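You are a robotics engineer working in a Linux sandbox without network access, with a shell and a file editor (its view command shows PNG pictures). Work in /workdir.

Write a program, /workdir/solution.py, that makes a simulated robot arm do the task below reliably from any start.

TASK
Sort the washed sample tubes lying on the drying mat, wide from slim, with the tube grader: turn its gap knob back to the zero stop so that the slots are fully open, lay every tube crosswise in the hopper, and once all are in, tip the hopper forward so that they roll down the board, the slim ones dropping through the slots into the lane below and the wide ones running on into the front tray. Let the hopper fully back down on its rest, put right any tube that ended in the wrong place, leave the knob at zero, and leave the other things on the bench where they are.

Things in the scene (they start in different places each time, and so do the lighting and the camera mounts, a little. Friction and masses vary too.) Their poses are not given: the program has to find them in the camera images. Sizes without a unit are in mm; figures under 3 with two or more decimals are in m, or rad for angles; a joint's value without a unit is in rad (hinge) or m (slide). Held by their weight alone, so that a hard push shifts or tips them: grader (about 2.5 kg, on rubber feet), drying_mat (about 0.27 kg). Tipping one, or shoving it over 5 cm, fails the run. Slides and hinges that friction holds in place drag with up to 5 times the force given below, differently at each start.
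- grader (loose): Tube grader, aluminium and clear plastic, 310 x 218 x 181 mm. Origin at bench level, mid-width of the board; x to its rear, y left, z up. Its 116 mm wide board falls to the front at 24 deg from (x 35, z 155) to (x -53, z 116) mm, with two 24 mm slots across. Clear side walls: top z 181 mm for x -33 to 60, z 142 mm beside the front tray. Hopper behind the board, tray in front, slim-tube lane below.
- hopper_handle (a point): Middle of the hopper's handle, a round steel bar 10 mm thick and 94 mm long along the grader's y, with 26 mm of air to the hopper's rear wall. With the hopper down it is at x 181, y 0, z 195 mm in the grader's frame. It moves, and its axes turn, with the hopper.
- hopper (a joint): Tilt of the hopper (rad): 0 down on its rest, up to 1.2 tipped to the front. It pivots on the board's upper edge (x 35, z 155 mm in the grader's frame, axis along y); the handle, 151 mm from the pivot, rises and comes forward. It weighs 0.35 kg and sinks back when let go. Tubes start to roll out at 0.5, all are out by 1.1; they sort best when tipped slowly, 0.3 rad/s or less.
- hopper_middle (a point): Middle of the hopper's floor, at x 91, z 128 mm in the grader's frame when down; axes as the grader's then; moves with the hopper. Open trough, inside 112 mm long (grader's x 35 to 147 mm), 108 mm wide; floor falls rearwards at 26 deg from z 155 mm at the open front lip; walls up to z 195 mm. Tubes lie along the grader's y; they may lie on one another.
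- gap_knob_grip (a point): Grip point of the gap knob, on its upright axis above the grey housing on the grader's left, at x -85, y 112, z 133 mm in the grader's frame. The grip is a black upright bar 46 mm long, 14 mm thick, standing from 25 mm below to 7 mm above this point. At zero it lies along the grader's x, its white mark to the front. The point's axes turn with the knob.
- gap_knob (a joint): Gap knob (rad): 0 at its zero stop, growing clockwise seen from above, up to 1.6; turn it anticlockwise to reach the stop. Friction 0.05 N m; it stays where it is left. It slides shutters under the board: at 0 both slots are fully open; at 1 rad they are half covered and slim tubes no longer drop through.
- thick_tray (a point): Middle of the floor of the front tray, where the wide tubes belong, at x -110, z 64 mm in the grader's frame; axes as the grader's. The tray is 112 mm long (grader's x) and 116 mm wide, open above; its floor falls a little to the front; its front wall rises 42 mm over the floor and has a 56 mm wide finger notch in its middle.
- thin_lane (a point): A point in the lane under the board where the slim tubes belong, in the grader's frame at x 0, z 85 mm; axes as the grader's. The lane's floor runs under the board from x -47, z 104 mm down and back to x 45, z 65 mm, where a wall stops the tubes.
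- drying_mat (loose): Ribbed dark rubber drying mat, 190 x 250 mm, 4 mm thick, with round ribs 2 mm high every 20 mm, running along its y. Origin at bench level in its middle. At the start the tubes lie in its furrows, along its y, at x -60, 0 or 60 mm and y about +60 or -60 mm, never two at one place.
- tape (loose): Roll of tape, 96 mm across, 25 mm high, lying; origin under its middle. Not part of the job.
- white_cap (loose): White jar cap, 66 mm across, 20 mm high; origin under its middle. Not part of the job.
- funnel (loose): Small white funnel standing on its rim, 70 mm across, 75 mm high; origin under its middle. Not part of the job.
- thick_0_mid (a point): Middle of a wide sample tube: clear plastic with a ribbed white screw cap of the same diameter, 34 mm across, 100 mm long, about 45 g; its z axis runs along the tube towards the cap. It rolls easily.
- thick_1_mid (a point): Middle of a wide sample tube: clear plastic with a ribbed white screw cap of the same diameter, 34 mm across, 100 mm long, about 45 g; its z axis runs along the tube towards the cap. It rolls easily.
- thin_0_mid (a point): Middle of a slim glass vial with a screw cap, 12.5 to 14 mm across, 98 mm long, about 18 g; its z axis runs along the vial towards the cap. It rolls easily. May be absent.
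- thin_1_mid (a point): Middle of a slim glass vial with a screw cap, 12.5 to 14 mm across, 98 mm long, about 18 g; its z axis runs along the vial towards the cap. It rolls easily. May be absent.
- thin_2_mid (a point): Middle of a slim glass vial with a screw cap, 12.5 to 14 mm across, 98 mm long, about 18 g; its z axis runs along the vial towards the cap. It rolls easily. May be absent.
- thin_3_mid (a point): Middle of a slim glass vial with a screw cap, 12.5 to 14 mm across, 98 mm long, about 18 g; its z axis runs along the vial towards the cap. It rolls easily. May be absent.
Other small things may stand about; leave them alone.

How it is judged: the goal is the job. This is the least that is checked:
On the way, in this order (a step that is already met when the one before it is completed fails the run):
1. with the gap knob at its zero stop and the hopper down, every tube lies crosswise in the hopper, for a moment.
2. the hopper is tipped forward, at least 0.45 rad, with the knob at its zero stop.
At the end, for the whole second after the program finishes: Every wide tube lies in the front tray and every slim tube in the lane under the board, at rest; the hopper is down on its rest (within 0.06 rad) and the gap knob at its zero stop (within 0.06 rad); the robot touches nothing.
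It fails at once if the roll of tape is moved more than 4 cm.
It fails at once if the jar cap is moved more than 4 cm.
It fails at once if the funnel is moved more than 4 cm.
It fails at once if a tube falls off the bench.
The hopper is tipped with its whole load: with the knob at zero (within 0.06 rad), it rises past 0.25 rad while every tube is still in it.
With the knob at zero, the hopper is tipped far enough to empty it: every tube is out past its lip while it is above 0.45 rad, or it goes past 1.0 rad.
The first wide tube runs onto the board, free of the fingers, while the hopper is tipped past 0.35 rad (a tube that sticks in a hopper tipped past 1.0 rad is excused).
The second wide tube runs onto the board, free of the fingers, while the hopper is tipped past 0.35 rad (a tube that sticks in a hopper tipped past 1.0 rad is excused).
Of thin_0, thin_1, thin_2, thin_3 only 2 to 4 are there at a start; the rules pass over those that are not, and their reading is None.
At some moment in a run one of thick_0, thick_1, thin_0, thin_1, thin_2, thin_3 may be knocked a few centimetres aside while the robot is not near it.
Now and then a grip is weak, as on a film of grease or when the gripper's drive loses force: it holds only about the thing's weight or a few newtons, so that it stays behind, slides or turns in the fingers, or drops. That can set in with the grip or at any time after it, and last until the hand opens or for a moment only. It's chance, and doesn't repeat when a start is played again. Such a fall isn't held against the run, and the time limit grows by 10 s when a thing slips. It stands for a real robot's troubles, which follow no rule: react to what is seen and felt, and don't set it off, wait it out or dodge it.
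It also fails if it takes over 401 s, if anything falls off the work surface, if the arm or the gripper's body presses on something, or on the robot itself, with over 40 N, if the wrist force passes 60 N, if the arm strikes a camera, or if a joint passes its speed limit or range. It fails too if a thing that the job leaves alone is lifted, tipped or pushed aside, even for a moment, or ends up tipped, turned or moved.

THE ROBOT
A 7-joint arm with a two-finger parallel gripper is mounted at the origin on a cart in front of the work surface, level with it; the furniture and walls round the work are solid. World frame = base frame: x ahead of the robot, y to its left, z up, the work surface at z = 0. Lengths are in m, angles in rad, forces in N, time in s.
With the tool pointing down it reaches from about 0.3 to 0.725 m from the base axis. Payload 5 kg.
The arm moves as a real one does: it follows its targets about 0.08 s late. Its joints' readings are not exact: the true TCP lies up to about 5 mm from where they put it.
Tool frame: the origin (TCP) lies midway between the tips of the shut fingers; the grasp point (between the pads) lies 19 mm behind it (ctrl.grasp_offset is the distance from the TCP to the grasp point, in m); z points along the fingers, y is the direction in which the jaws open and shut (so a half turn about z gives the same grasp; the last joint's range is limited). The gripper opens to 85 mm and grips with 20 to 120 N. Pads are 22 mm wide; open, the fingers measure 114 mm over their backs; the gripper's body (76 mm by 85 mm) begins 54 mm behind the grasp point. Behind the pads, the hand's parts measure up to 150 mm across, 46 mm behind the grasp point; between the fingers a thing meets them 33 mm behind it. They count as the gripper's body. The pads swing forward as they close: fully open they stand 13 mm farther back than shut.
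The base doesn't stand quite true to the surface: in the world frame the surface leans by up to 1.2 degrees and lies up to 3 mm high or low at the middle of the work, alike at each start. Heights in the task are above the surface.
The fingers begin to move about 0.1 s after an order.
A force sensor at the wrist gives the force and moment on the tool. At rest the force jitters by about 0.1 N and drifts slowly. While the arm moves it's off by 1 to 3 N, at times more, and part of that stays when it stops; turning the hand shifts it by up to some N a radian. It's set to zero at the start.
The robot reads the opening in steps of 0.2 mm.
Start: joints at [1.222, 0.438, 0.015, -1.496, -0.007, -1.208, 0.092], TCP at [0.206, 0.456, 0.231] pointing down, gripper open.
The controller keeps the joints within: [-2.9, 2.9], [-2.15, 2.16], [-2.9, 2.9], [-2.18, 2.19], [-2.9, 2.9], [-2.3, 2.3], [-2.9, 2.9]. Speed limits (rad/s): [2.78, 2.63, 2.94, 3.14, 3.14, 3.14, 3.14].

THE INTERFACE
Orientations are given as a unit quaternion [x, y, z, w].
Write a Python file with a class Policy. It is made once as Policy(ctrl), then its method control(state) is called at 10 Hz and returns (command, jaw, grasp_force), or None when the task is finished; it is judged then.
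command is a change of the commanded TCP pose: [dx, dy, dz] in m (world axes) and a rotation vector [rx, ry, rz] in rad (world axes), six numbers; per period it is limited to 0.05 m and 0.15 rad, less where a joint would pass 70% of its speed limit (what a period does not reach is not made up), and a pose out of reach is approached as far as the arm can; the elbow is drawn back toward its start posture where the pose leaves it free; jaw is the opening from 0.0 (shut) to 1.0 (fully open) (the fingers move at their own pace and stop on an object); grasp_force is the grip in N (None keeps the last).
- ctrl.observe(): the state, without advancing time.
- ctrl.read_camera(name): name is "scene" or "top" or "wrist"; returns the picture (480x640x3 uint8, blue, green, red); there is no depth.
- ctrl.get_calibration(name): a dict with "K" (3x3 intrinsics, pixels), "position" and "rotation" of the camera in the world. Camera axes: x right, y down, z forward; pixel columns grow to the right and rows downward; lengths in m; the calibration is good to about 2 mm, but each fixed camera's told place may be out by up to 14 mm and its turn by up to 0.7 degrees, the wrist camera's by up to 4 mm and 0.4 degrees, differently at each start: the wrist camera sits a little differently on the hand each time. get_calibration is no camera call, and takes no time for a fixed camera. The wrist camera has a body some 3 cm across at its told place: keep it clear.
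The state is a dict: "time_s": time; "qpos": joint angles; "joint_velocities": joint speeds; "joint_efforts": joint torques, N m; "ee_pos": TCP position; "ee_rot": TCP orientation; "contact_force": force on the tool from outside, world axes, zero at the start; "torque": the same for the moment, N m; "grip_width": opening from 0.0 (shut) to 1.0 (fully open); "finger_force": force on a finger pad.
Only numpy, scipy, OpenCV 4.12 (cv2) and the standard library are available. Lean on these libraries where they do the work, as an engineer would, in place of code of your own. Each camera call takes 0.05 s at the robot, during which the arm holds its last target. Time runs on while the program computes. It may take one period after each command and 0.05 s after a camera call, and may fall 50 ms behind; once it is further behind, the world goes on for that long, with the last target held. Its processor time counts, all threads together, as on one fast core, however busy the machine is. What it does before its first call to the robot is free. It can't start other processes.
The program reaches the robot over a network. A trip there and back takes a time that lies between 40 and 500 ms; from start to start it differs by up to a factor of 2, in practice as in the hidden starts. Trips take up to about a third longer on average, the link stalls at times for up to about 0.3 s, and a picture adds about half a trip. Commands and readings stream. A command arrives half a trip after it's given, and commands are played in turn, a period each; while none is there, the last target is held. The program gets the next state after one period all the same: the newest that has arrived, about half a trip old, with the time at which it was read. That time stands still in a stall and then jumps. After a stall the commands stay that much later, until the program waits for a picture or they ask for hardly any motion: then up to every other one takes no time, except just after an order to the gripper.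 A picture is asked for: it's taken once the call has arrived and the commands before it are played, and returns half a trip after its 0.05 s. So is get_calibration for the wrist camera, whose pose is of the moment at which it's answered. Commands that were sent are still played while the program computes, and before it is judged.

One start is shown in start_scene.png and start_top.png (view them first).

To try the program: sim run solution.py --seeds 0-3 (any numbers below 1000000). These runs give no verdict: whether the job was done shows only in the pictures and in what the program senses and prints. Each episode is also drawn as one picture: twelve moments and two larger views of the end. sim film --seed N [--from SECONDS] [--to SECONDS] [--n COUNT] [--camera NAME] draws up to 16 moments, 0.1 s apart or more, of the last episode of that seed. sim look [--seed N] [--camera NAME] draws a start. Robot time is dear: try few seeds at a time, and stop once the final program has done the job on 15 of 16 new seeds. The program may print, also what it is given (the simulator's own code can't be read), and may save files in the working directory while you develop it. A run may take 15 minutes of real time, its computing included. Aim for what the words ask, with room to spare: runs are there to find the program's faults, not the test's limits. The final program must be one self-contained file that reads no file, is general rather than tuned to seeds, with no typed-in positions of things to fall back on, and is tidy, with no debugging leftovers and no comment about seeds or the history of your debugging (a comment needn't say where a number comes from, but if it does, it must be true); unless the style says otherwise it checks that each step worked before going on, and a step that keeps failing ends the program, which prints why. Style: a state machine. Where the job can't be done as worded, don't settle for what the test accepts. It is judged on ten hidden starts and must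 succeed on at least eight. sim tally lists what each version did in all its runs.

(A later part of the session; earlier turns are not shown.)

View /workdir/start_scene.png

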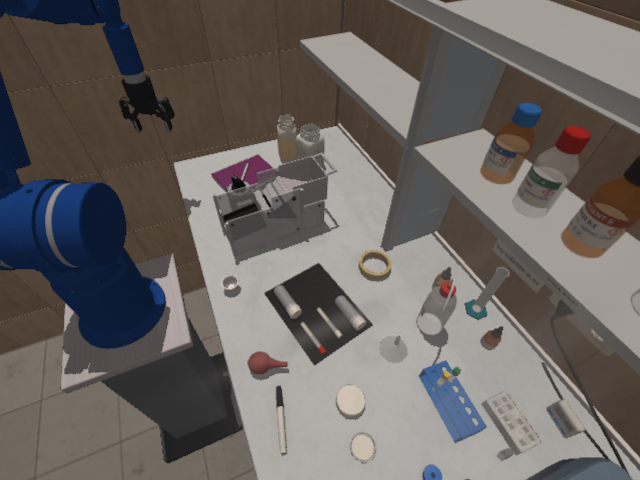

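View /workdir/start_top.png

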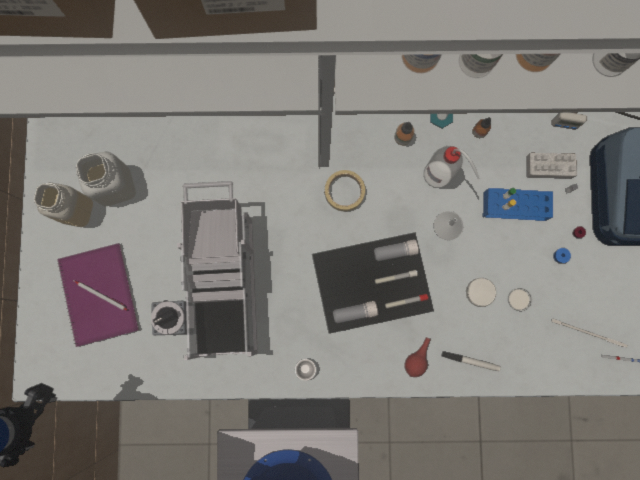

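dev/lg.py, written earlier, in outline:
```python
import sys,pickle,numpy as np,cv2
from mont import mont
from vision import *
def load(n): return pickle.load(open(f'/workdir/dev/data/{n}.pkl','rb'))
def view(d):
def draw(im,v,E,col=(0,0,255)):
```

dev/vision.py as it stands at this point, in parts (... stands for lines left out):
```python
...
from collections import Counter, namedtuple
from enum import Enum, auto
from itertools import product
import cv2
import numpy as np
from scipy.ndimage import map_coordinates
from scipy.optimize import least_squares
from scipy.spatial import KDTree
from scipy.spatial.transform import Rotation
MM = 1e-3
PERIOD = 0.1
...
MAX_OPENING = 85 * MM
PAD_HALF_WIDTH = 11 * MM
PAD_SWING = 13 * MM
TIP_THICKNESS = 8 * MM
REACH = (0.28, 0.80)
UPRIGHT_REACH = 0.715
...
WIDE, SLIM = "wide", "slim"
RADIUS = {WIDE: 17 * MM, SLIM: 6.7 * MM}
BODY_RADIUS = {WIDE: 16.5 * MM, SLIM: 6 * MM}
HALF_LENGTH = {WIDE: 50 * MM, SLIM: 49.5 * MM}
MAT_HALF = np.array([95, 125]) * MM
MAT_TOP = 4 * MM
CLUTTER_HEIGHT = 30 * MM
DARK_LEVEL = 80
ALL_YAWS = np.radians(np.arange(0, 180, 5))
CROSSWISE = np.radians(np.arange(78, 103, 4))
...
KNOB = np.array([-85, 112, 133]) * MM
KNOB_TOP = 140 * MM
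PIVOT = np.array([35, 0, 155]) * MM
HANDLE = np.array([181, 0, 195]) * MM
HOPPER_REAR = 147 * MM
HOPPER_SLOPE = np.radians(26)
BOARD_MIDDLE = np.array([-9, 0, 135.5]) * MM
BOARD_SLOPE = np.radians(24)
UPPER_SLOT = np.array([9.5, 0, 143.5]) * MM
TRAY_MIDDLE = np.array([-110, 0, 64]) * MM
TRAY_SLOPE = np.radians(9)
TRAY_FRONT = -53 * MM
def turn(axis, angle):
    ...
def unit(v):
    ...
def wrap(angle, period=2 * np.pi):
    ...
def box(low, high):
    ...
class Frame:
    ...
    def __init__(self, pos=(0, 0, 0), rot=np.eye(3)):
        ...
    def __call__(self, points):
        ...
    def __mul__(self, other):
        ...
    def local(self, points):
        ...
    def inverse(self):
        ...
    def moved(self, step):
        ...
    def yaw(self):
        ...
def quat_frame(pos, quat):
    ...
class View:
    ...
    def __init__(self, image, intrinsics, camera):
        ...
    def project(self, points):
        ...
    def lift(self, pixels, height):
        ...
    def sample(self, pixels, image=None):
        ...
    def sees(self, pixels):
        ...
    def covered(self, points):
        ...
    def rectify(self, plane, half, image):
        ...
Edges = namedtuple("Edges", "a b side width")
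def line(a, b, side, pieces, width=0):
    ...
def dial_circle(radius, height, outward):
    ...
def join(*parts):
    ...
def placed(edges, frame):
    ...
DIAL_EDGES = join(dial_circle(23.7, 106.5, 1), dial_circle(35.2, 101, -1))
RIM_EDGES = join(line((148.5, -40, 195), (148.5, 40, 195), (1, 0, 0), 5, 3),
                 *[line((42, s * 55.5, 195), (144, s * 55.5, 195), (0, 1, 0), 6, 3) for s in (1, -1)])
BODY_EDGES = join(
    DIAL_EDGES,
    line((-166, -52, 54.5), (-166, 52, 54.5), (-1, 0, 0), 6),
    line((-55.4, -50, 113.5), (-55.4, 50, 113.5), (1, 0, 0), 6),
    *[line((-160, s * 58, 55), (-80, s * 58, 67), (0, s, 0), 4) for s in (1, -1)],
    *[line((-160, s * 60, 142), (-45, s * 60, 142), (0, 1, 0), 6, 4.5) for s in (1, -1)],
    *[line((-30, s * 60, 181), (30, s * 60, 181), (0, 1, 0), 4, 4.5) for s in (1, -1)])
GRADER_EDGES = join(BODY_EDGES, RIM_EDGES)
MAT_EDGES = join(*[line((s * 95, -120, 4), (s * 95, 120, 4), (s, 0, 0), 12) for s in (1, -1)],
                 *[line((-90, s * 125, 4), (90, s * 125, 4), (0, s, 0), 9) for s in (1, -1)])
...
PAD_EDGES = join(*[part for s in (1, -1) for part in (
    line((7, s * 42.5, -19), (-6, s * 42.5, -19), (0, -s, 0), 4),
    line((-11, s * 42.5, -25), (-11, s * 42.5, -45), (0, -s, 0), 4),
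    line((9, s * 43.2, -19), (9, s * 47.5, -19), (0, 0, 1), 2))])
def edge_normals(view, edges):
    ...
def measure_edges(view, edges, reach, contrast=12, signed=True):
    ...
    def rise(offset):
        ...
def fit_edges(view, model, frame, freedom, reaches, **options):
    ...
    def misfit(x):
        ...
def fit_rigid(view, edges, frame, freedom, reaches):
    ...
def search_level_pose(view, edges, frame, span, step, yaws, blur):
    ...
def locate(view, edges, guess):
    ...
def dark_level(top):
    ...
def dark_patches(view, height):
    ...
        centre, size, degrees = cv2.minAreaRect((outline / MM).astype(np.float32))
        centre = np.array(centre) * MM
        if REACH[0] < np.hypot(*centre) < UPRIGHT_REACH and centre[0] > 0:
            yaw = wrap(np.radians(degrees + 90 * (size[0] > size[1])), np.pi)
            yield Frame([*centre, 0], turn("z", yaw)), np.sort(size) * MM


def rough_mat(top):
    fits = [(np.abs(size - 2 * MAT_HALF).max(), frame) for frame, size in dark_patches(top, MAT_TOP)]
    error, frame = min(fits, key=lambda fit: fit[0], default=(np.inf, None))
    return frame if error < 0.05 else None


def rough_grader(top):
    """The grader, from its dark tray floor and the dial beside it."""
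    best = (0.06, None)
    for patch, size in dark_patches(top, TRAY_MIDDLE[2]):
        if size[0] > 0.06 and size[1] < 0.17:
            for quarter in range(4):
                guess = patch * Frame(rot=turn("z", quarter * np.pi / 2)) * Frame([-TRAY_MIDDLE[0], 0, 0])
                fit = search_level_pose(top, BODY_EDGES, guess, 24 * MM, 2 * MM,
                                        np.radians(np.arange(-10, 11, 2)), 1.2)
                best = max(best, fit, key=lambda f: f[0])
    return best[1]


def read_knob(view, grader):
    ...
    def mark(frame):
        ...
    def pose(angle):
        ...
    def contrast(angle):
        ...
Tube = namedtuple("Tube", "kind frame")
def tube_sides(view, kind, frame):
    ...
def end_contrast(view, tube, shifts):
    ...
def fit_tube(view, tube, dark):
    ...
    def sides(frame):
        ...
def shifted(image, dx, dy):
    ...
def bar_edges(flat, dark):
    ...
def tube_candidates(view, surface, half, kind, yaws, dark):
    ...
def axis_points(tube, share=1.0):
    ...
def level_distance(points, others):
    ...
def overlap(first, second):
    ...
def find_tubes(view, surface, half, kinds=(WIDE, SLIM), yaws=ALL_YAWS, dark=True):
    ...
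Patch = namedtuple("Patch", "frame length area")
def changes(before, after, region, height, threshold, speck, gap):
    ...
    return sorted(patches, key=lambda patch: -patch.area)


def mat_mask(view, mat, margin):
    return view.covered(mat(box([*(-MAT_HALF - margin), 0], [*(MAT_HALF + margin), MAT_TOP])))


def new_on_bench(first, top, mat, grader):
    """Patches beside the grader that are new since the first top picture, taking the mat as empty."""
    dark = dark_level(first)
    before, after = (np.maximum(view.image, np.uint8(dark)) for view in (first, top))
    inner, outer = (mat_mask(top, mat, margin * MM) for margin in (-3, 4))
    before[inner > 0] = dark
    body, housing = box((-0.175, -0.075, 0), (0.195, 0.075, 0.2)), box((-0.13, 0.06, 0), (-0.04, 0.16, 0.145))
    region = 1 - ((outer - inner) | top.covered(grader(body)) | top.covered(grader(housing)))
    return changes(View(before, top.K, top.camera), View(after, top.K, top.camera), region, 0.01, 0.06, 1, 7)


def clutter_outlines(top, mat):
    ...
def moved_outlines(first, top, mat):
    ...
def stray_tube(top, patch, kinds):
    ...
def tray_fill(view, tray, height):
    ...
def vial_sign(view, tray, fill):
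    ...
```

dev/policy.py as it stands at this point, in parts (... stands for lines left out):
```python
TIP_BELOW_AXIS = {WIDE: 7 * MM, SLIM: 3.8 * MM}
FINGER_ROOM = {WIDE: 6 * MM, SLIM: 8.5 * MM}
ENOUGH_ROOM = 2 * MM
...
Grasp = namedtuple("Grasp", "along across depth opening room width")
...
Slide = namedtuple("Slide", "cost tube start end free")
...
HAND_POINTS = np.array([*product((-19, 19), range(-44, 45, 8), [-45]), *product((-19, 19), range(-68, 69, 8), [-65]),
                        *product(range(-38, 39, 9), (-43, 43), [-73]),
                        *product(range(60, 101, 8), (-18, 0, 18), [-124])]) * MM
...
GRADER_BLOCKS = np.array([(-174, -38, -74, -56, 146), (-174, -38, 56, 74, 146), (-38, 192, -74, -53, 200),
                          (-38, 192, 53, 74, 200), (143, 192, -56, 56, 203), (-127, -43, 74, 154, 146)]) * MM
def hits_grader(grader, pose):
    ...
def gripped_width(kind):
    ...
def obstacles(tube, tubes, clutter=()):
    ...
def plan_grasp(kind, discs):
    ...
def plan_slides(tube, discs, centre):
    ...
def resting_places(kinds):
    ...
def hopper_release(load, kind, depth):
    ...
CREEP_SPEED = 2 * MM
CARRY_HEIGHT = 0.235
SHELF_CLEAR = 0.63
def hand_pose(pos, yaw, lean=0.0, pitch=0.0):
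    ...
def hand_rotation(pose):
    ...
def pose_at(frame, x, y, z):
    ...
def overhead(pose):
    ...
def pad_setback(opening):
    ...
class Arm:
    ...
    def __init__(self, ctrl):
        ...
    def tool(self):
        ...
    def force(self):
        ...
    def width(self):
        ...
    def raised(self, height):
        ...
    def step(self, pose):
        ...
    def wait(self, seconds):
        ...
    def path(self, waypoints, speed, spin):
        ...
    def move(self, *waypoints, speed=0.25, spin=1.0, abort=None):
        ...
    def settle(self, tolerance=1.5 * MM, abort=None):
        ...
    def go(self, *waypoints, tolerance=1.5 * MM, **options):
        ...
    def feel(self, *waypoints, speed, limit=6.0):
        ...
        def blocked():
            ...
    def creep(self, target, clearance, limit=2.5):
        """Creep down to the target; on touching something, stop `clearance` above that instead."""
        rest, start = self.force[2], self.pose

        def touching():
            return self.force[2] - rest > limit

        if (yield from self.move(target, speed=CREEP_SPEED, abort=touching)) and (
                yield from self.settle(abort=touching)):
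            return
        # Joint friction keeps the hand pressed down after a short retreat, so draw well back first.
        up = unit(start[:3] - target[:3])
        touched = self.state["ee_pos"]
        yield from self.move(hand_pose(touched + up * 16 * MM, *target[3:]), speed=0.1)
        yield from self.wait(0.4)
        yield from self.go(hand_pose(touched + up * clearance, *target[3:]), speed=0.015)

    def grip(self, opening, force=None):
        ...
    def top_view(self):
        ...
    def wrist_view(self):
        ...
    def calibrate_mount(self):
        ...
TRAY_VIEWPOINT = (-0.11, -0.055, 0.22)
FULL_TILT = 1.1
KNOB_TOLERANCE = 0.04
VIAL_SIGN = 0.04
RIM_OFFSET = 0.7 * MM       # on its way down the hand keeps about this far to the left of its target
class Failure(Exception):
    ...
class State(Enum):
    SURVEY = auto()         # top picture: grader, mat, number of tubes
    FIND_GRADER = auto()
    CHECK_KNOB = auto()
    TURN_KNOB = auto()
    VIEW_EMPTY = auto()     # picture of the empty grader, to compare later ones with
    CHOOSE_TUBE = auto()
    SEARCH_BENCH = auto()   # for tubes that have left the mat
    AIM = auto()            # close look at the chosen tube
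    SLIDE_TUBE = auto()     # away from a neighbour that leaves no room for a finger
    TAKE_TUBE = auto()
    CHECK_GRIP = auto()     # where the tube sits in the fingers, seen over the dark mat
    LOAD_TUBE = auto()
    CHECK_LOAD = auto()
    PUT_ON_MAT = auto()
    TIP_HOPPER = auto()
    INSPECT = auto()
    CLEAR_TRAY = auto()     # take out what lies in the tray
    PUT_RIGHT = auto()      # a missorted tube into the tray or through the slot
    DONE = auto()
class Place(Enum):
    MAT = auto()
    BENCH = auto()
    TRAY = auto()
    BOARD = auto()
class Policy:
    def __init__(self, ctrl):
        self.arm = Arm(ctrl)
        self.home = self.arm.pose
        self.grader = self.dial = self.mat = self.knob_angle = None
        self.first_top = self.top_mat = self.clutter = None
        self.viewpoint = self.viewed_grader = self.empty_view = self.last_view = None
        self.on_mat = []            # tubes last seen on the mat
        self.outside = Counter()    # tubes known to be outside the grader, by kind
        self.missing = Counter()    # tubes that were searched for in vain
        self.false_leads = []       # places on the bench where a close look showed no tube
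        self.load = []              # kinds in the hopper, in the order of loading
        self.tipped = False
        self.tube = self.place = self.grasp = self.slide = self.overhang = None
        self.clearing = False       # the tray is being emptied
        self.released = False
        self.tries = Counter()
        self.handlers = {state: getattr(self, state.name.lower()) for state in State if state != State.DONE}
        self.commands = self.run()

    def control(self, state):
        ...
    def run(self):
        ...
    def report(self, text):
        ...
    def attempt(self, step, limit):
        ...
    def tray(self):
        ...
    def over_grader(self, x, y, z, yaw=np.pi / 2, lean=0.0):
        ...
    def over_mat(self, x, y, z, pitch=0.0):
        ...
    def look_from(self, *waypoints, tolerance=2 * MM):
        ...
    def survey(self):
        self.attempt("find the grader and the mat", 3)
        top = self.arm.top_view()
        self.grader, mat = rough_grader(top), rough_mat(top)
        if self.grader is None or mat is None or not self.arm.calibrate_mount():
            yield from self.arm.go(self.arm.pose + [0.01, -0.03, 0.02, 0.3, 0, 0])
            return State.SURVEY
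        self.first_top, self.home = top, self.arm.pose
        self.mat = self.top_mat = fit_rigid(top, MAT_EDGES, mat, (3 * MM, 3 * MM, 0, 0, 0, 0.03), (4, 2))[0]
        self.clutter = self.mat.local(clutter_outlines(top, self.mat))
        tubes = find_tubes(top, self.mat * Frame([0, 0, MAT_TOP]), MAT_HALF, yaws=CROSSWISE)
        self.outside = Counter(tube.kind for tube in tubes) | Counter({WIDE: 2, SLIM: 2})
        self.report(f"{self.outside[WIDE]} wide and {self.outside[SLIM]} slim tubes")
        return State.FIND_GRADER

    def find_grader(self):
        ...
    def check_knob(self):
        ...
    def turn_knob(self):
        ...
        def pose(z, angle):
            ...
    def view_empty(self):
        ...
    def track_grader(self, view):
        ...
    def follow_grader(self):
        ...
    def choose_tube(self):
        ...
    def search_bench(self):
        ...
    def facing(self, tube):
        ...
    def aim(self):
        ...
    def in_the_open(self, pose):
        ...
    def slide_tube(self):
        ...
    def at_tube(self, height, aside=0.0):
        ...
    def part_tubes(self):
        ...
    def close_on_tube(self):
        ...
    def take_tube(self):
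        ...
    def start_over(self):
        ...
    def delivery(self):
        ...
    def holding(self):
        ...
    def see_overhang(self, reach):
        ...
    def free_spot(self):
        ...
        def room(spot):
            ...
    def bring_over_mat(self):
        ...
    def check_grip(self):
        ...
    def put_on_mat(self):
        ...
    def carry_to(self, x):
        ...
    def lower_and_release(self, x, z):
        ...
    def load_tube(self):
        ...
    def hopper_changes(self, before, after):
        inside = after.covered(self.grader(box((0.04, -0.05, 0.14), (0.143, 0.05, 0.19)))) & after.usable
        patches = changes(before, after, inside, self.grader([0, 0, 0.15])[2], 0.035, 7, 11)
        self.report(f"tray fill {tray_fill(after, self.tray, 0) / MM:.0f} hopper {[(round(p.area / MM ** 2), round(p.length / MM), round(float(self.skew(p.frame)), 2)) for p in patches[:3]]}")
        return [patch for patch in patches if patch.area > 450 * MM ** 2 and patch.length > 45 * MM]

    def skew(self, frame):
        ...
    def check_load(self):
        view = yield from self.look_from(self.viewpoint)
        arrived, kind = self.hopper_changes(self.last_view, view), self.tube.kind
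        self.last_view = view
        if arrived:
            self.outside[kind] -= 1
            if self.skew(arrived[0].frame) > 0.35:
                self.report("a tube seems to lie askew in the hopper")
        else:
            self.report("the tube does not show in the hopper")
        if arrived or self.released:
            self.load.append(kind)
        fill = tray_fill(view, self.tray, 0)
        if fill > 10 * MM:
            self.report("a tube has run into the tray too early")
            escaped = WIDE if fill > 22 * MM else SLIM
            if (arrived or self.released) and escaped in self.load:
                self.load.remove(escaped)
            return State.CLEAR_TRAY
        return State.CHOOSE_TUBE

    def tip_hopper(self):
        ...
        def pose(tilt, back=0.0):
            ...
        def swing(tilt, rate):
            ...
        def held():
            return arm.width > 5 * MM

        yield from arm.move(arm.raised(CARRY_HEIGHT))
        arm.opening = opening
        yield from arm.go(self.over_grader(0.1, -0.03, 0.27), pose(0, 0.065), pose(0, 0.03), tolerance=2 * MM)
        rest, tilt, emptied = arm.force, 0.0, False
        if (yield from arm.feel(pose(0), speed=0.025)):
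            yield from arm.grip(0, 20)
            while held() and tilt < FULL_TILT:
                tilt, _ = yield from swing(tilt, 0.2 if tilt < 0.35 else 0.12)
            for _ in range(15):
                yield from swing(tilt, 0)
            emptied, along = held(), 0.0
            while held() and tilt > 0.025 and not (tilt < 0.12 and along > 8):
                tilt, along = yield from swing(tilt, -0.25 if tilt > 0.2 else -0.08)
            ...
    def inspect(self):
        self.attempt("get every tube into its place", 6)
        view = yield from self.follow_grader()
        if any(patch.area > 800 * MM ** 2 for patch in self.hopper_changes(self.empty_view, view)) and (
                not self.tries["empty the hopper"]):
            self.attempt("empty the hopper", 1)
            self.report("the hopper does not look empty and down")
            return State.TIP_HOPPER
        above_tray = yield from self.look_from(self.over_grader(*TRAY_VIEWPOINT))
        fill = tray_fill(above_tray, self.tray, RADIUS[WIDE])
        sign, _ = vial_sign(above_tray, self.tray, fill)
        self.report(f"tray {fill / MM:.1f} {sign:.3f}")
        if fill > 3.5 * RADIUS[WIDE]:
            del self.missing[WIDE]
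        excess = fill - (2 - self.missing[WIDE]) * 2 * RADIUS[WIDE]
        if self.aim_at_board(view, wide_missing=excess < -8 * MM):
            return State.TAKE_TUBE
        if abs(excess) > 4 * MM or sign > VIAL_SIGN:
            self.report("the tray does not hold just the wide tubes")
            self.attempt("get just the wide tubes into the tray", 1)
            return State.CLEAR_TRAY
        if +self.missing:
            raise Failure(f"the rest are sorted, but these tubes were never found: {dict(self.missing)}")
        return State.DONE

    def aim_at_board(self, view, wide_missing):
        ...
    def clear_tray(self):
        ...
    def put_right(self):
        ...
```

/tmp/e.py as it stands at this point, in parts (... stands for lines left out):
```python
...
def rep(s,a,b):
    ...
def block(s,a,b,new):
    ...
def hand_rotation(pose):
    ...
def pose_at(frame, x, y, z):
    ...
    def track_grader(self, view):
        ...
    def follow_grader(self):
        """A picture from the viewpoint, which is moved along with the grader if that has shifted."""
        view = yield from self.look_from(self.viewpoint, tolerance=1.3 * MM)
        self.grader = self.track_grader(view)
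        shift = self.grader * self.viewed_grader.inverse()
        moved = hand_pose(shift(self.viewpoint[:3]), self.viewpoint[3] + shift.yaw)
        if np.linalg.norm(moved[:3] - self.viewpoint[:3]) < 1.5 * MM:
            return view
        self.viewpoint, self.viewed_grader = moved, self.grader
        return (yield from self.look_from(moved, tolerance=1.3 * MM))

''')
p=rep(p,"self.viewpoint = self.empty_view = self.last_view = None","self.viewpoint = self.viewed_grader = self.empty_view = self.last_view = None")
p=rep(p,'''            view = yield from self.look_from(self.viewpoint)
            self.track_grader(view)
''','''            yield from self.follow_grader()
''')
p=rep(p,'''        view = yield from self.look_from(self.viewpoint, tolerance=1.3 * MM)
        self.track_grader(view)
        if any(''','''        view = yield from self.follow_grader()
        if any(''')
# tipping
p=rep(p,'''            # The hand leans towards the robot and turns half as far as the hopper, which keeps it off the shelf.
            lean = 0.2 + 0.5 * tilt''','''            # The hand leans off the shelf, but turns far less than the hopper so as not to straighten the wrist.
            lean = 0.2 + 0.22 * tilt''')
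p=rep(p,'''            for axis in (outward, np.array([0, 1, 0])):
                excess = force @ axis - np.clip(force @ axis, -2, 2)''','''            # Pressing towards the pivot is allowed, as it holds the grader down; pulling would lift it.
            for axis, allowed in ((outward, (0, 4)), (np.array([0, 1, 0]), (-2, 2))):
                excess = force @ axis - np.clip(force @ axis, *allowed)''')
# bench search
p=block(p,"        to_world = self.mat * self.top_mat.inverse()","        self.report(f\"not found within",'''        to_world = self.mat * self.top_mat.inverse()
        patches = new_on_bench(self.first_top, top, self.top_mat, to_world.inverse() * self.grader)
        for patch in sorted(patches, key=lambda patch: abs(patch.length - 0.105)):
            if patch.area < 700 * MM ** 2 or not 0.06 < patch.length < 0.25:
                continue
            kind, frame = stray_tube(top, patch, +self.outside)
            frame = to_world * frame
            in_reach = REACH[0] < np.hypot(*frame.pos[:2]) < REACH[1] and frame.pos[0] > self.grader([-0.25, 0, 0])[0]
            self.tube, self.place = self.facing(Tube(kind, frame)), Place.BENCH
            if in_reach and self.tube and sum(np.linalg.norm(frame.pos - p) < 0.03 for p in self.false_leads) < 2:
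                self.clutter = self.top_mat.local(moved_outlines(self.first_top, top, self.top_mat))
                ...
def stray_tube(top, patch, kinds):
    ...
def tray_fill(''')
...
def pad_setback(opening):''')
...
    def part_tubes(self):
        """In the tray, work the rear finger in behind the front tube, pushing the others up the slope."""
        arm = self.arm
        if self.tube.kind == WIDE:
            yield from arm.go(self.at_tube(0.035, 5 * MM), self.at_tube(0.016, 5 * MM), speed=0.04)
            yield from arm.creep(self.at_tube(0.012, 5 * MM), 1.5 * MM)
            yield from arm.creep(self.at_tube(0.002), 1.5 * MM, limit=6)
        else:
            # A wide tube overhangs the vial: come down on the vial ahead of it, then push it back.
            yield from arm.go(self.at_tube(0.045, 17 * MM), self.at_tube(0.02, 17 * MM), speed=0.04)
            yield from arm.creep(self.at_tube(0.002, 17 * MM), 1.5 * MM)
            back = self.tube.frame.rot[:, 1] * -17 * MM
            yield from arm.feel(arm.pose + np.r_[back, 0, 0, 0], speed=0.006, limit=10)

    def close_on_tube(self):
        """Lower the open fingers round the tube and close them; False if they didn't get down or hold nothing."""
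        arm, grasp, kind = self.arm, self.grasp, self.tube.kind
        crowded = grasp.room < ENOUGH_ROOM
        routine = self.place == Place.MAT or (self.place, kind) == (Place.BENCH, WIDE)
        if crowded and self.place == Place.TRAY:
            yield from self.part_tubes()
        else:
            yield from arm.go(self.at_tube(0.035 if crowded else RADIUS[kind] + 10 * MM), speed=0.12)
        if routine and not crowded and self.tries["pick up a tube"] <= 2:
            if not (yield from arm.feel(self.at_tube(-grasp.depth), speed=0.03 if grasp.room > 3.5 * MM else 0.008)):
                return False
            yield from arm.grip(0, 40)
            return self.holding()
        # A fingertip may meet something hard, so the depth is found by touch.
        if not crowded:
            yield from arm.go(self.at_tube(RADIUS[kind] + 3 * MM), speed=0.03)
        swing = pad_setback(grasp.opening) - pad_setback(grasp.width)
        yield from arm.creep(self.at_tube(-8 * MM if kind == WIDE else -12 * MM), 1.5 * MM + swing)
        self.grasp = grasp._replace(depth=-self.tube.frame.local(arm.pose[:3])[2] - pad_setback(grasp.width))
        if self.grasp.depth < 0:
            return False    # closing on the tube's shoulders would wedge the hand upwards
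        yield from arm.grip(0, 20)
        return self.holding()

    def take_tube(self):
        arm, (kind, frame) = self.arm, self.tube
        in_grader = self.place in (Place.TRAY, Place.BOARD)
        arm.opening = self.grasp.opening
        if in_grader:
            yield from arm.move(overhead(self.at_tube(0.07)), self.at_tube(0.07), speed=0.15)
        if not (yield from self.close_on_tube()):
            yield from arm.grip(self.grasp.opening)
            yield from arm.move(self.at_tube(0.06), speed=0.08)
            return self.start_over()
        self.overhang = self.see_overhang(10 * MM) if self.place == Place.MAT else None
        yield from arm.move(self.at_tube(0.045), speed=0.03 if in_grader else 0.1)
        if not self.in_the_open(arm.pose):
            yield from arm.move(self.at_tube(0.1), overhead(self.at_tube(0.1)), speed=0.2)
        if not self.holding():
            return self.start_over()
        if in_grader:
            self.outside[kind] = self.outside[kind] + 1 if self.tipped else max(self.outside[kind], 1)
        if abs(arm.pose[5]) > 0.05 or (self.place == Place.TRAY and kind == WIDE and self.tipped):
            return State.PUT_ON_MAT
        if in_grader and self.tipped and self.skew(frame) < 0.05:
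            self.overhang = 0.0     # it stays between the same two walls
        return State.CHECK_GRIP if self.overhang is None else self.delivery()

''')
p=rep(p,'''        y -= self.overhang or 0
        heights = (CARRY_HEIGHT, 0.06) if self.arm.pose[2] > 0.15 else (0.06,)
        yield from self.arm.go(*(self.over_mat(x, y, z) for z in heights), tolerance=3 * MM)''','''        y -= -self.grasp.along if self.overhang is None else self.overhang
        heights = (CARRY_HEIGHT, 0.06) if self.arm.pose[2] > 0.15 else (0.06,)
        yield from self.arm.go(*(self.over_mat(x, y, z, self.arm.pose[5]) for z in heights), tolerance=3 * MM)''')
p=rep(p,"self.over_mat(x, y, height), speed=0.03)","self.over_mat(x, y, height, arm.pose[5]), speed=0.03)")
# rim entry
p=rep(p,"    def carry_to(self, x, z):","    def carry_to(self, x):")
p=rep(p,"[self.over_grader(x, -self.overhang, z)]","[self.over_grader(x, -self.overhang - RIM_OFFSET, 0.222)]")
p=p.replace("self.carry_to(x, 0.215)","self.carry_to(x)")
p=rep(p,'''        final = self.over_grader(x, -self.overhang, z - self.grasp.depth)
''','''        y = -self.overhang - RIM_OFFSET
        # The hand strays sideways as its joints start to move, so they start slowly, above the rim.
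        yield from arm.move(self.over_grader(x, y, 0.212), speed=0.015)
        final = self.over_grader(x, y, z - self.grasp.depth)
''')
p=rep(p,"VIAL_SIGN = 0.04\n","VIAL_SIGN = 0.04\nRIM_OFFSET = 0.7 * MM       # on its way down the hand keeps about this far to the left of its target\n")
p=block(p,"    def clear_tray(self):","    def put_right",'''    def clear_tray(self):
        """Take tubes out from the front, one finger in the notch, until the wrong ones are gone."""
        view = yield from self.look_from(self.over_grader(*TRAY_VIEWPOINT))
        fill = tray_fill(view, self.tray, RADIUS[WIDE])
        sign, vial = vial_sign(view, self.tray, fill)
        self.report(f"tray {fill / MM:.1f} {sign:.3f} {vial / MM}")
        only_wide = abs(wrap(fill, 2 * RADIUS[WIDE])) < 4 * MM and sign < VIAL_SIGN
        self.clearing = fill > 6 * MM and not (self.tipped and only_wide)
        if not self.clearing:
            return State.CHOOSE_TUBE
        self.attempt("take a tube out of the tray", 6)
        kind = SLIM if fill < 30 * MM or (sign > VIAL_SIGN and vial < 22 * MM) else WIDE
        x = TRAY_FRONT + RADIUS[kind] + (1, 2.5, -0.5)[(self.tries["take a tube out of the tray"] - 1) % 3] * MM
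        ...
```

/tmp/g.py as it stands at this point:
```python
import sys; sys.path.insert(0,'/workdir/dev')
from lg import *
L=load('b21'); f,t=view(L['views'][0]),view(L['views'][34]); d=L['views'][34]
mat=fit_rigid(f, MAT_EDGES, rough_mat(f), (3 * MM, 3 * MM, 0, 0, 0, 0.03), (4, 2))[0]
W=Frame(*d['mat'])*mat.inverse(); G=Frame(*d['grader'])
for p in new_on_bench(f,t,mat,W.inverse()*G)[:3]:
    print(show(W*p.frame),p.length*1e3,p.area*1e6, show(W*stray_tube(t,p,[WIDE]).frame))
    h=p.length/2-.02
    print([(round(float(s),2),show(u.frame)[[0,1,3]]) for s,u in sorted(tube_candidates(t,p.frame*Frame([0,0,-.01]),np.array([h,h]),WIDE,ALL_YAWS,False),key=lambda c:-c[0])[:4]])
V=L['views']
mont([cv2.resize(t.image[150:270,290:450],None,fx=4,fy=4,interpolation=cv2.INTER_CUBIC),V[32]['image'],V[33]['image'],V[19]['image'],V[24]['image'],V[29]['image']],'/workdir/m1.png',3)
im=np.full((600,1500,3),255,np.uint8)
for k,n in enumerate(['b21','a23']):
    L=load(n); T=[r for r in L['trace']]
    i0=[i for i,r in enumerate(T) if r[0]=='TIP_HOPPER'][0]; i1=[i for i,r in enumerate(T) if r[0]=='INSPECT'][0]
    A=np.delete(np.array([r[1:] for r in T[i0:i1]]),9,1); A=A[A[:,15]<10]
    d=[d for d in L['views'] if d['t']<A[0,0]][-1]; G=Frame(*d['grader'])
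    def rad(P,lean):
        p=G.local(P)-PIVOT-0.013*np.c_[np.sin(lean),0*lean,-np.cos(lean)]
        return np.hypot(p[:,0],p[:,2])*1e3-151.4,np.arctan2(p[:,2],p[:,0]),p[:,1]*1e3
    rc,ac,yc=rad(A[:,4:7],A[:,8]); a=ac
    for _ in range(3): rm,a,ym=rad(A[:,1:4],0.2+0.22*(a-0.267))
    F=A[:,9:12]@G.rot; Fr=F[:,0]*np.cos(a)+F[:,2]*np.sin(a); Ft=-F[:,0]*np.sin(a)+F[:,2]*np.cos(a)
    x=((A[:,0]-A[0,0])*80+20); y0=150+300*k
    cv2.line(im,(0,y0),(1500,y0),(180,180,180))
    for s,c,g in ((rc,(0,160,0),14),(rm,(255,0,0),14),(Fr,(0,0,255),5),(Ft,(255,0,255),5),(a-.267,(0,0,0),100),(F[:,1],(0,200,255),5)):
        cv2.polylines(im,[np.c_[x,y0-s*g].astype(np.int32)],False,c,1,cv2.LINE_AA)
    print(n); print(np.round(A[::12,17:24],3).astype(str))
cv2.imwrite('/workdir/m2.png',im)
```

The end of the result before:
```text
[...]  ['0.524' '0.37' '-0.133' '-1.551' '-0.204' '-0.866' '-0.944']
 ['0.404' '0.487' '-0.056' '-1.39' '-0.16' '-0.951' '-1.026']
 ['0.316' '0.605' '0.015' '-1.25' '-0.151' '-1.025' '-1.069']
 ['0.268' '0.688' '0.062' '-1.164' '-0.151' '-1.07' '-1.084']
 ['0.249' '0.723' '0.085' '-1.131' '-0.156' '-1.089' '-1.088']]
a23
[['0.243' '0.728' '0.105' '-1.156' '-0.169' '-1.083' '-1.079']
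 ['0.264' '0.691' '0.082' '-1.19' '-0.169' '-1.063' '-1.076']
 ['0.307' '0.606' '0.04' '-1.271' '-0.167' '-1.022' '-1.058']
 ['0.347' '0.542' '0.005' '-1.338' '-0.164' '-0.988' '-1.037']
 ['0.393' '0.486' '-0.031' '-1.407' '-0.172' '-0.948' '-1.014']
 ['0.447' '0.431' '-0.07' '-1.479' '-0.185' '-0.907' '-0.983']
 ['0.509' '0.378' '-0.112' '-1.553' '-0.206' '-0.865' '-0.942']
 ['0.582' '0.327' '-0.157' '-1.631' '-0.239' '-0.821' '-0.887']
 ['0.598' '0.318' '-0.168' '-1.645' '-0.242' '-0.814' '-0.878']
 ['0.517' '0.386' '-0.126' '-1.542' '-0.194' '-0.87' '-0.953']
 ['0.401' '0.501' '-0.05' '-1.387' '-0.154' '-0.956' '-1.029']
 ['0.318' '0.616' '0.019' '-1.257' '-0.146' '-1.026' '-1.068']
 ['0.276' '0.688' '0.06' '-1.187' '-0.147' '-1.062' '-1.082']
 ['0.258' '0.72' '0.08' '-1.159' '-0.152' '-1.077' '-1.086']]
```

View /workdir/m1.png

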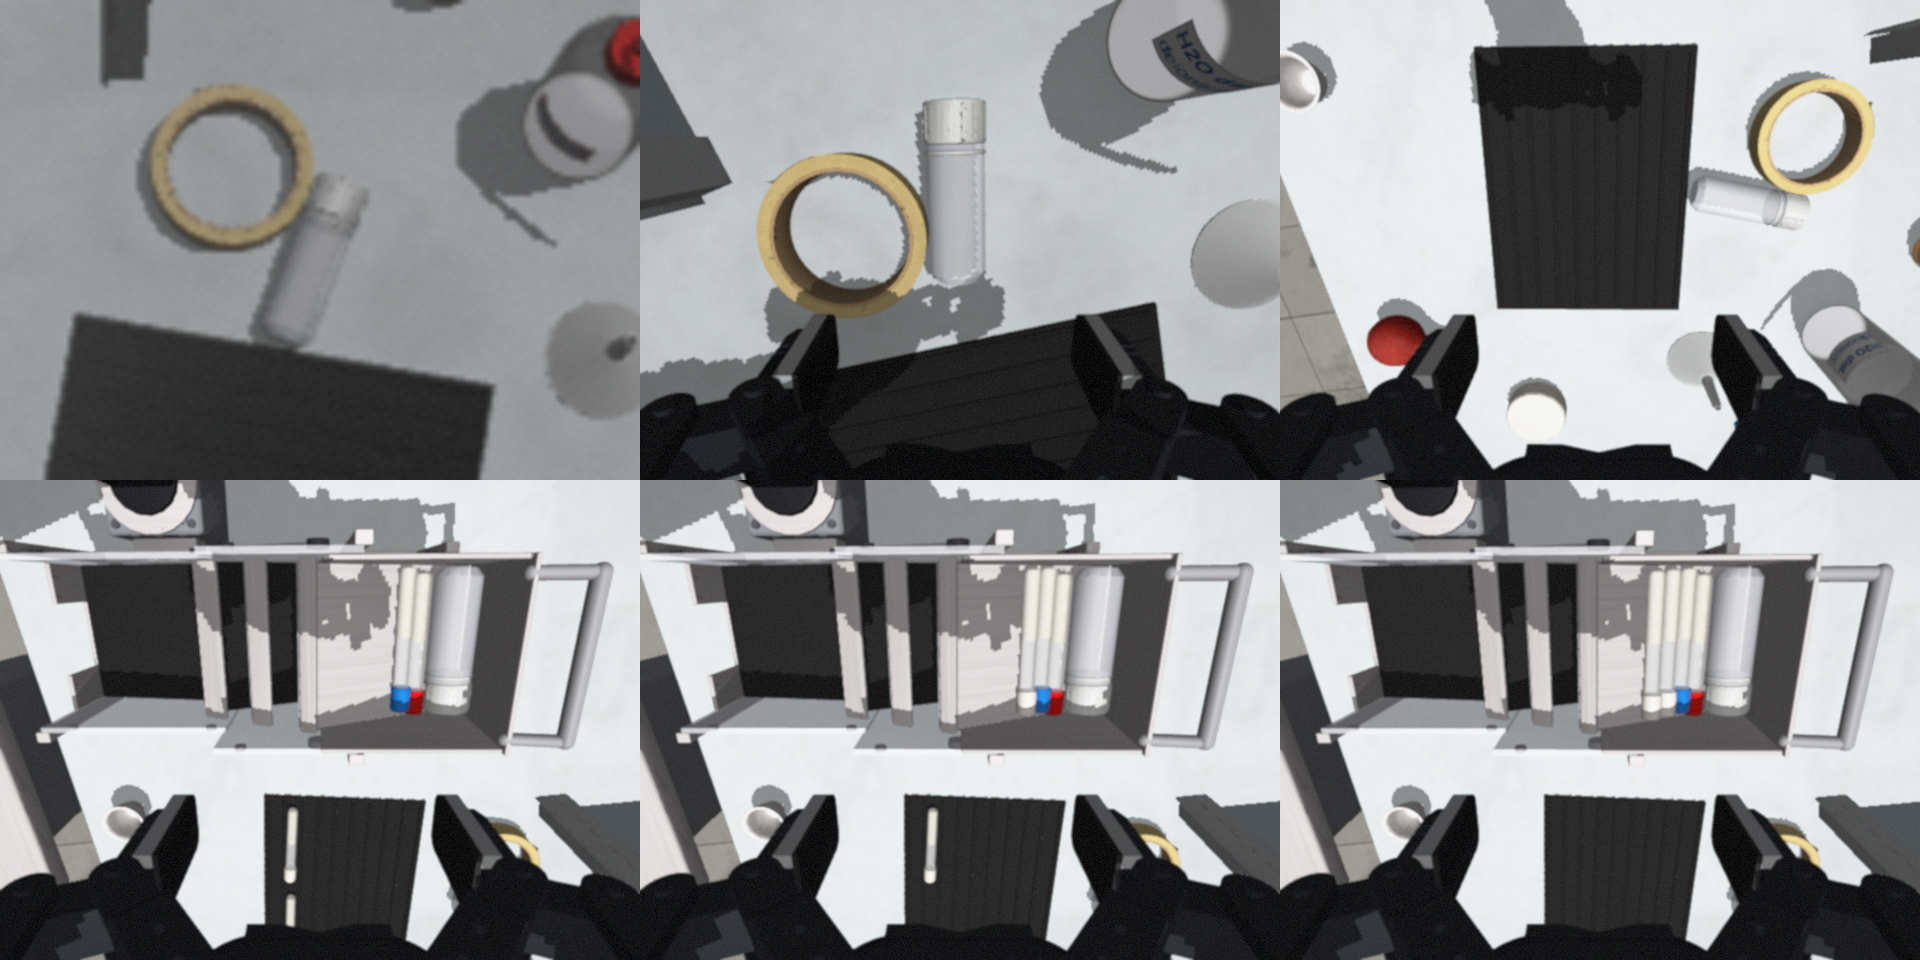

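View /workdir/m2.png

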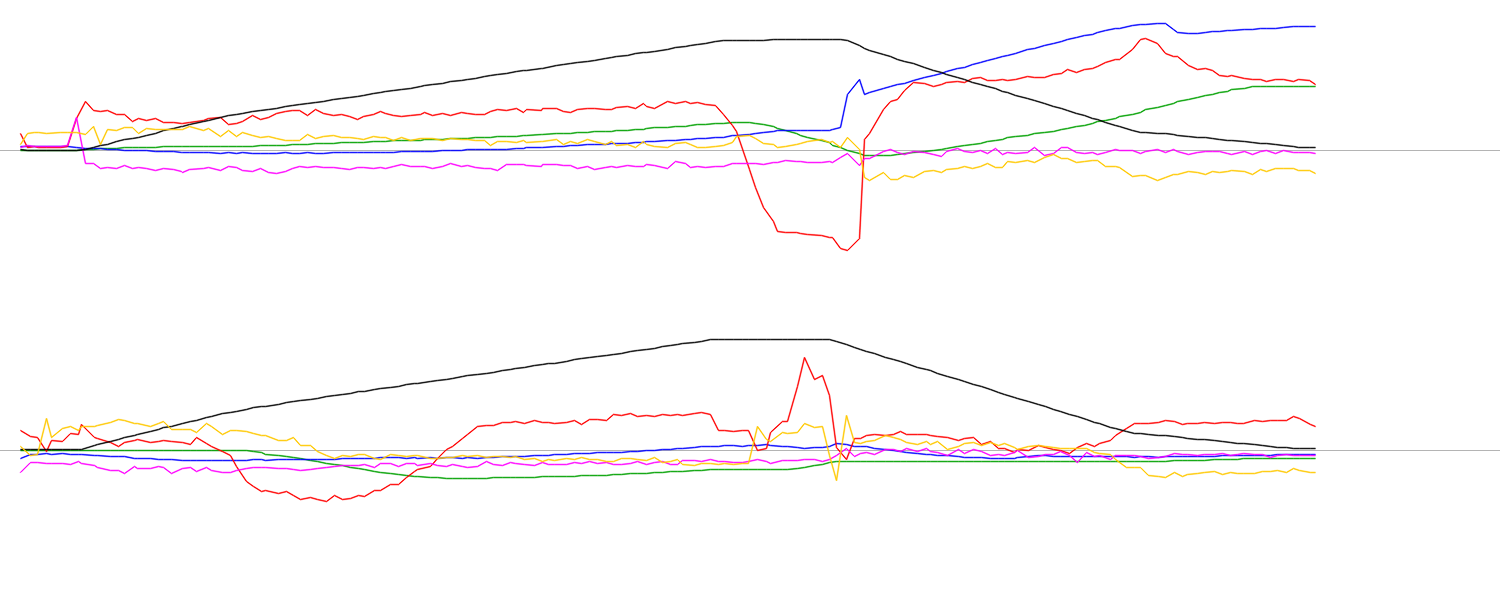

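```bash
cd /workdir/dev; cat > /tmp/e.py <<'E'
p=open('policy.py').read(); v=open('vision.py').read()
def rep(s,a,b):
    assert s.count(a)==1,(s.count(a),a); return s.replace(a,b)
def block(s,a,b,new):
    i=s.index(a); j=s.index(b,i); return s[:i]+new+s[j:]
v=block(v,"def rough_mat(top):","def rough_grader",'''def find_mat(top):
    fits = [(np.abs(size - 2 * MAT_HALF).max(), frame) for frame, size in dark_patches(top, MAT_TOP)]
    error, frame = min(fits, key=lambda fit: fit[0], default=(np.inf, None))
    if error > 0.05:
        return None
    return fit_rigid(top, MAT_EDGES, frame, (3 * MM, 3 * MM, 0, 0, 0, 0.03), (4, 2))[0]


''')
v=rep(v,"def new_on_bench(first, top, mat, grader):","def new_on_bench(first, top, mats, grader):")
v=rep(v,'''taking the mat as empty."""''','''taking the mat as empty.

    mats holds the mat's pose in each of the two pictures.
    """''')
v=rep(v,"    inner, outer = (mat_mask(top, mat, margin * MM) for margin in (-3, 4))\n","    inner = mat_mask(top, mats[0], -3 * MM) & mat_mask(top, mats[1], -3 * MM)\n    outer = mat_mask(top, mats[0], 4 * MM) | mat_mask(top, mats[1], 4 * MM)\n")
p=rep(p,"rough_grader(top), rough_mat(top)","rough_grader(top), find_mat(top)")
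p=rep(p,"self.mat = self.top_mat = fit_rigid(top, MAT_EDGES, mat, (3 * MM, 3 * MM, 0, 0, 0, 0.03), (4, 2))[0]","self.mat = self.first_mat = mat")
p=rep(p,"self.first_top = self.top_mat = self.clutter","self.first_top = self.first_mat = self.clutter")
p=rep(p,'''        to_world = self.mat * self.top_mat.inverse()
        patches = new_on_bench(self.first_top, top, self.top_mat, to_world.inverse() * self.grader)''','''        # The mat, which both cameras have measured, takes out the top camera's calibration error.
        top_mat = find_mat(top) or self.first_mat
        to_world = self.mat * top_mat.inverse()
        patches = new_on_bench(self.first_top, top, (self.first_mat, top_mat), to_world.inverse() * self.grader)''')
p=rep(p,"self.top_mat.local(moved_outlines(self.first_top, top, self.top_mat))","top_mat.local(moved_outlines(self.first_top, top, top_mat))")
p=rep(p,"for _ in range(15):\n                yield from swing","for _ in range(8):\n                yield from swing")
p=rep(p,"-0.25 if tilt > 0.2 else -0.08)","-0.25 if 0.2 < tilt < FULL_TILT - 0.06 else -0.07)")
p=rep(p,"patch.area > 450 * MM ** 2 and patch.length > 45 * MM]","patch.area > 300 * MM ** 2 and patch.length > 30 * MM]")
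p=rep(p,"if self.skew(arrived[0].frame) > 0.35:","if arrived[0].length > 80 * MM and self.skew(arrived[0].frame) > 0.35:")
p=rep(p,'''        if any(patch.area > 800 * MM ** 2 for patch in self.hopper_changes(self.empty_view, view)) and (
                not self.tries["empty the hopper"]):''','''        if self.hopper_changes(self.empty_view, view) and not self.tries["empty the hopper"]:''')
p=block(p,'''        arm = self.arm
        if self.tube.kind == WIDE:
            yield from arm.go(self.at_tube(0.035, 5''',"    def close_on_tube",'''        arm = self.arm
        ahead, top = (5 * MM, 20 * MM) if self.tube.kind == WIDE else (22 * MM, 24 * MM)
        yield from arm.go(self.at_tube(top + 0.02, ahead), self.at_tube(top, ahead), speed=0.04)
        if self.tube.kind == WIDE:
            yield from arm.creep(self.at_tube(12 * MM, ahead), 1.5 * MM)
            yield from arm.creep(self.at_tube(2 * MM), 1.5 * MM, limit=6)
        else:
            # A wide tube overhangs the vial: come down ahead of it, just over the vial, then push it back.
            yield from arm.creep(self.at_tube(6 * MM, ahead), 1.5 * MM)
            back = self.tube.frame.rot[:, 1] * -ahead
            yield from arm.feel(arm.pose + np.r_[back, 0, 0, 0], speed=0.005, limit=10)

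''')
p=rep(p,'''self.attempt("take a tube out of the tray", 6)''','''self.attempt("take a tube out of the tray", 3)''')
p=rep(p,"(1, 2.5, -0.5)[(self.tries[\"take a tube out of the tray\"] - 1) % 3] * MM","(0.5, -1.5, 2.5)[self.tries[\"take a tube out of the tray\"] - 1] * MM")
p=rep(p,"        if in_grader:\n            self.outside[kind] =","        if in_grader:\n            del self.tries[\"take a tube out of the tray\"]\n            self.outside[kind] =")
p=rep(p,'''        # Joint friction keeps the hand pressed down after a short retreat, so draw well back first.
        up = unit(start[:3] - target[:3])
''','''        # Joint friction keeps the hand pressed down after a short retreat, so draw well back first.
        up = -self.tool.rot[:, 2]
''')
p=rep(p,"rest, start = self.force[2], self.pose\n","rest = self.force[2]\n")
open('policy.py','w').write(p); open('vision.py','w').write(v)
E
python3 /tmp/e.py; cat > /tmp/g.py <<'E'
import sys; sys.path.insert(0,'/workdir/dev')
from lg import *
src=open('/workdir/dev/vision.py').read()+open('/workdir/dev/policy.py').read(); exec(src)
L=load('b21'); f=view(L['views'][0])
for i in (31,34):
  d=L['views'][i]; t=view(d)
  m0,m1=find_mat(f),find_mat(t); print(show(m0),show(m1),show(Frame(*d['mat'])))
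  W=Frame(*d['mat'])*m1.inverse(); G=Frame(*d['grader'])
  for p in new_on_bench(f,t,(m0,m1),W.inverse()*G)[:2]:
    print(show(W*p.frame),p.length*1e3,p.area*1e6, show(W*stray_tube(t,p,[WIDE]).frame))
  if i==31:
    p=new_on_bench(f,t,(m0,m1),W.inverse()*G)[0]; s=W*stray_tube(t,p,[WIDE]).frame
    v=view(L['views'][32]); tb=find_tubes(v,s*Frame([0,0,-.017]),(.025,.016),[WIDE],np.radians(np.arange(-15,16,3)),dark=False)[0]
    cl=W(moved_outlines(f,t,m1)); im=v.image.copy(); draw(im,v,tube_sides(v,WIDE,tb.frame)); print(show(tb.frame))
    for q in v.project(cl): 
        if 0<q[0]<640 and 0<q[1]<480: cv2.circle(im,tuple(q.astype(int)),1,(255,0,0))
    for x in (-.05,.05): cv2.circle(im,tuple(v.project(tb.frame([x,0,0])).astype(int)),3,(0,0,255))
    cv2.imwrite('/workdir/m1.png',cv2.resize(im,None,fx=2,fy=2))
E
python3 /tmp/g.py
```

View /workdir/m1.png

```text
[ 531.2 -163.5    0.  -159.7    0.     0. ] [ 531.1 -163.5    0.  -159.     0.     0. ] [ 521.7 -172.4    3.4 -151.5  -30.1   12. ]
[ 707.8 -173.5   19.3 1597.5   -6.5  -31.7] 163.11659240722656 13967.102867974434 [ 714.2 -221.1   26.1 2753.4   26.4  -18.7]
[  88.7  100.8    1.8 1464.9  -10.6  -30.6] 122.73699188232422 664.5650542514777 [  88.5  100.8    8.8 1464.9  -10.6  -30.6]
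[ 705.7 -218.3   25.9 2777.7   26.9  -18.1]
[ 531.2 -163.5    0.  -159.7    0.     0. ] [ 521.1 -160.6    0.  -152.3    0.     0. ] [ 510.8 -169.9    3.2 -144.6  -32.6   11.1]
[ 692.2 -166.2   19.4  827.   -27.6  -20.7] 154.39964294433594 13169.666710611666 [ 656.1 -200.    24.9 2816.5   30.1  -16.8]
[  88.2  100.9    0.6 1522.8   -7.9  -33.5] 122.60203552246094 987.1128601701494 [  88.   100.8    7.5 1522.8   -7.9  -33.5]
```

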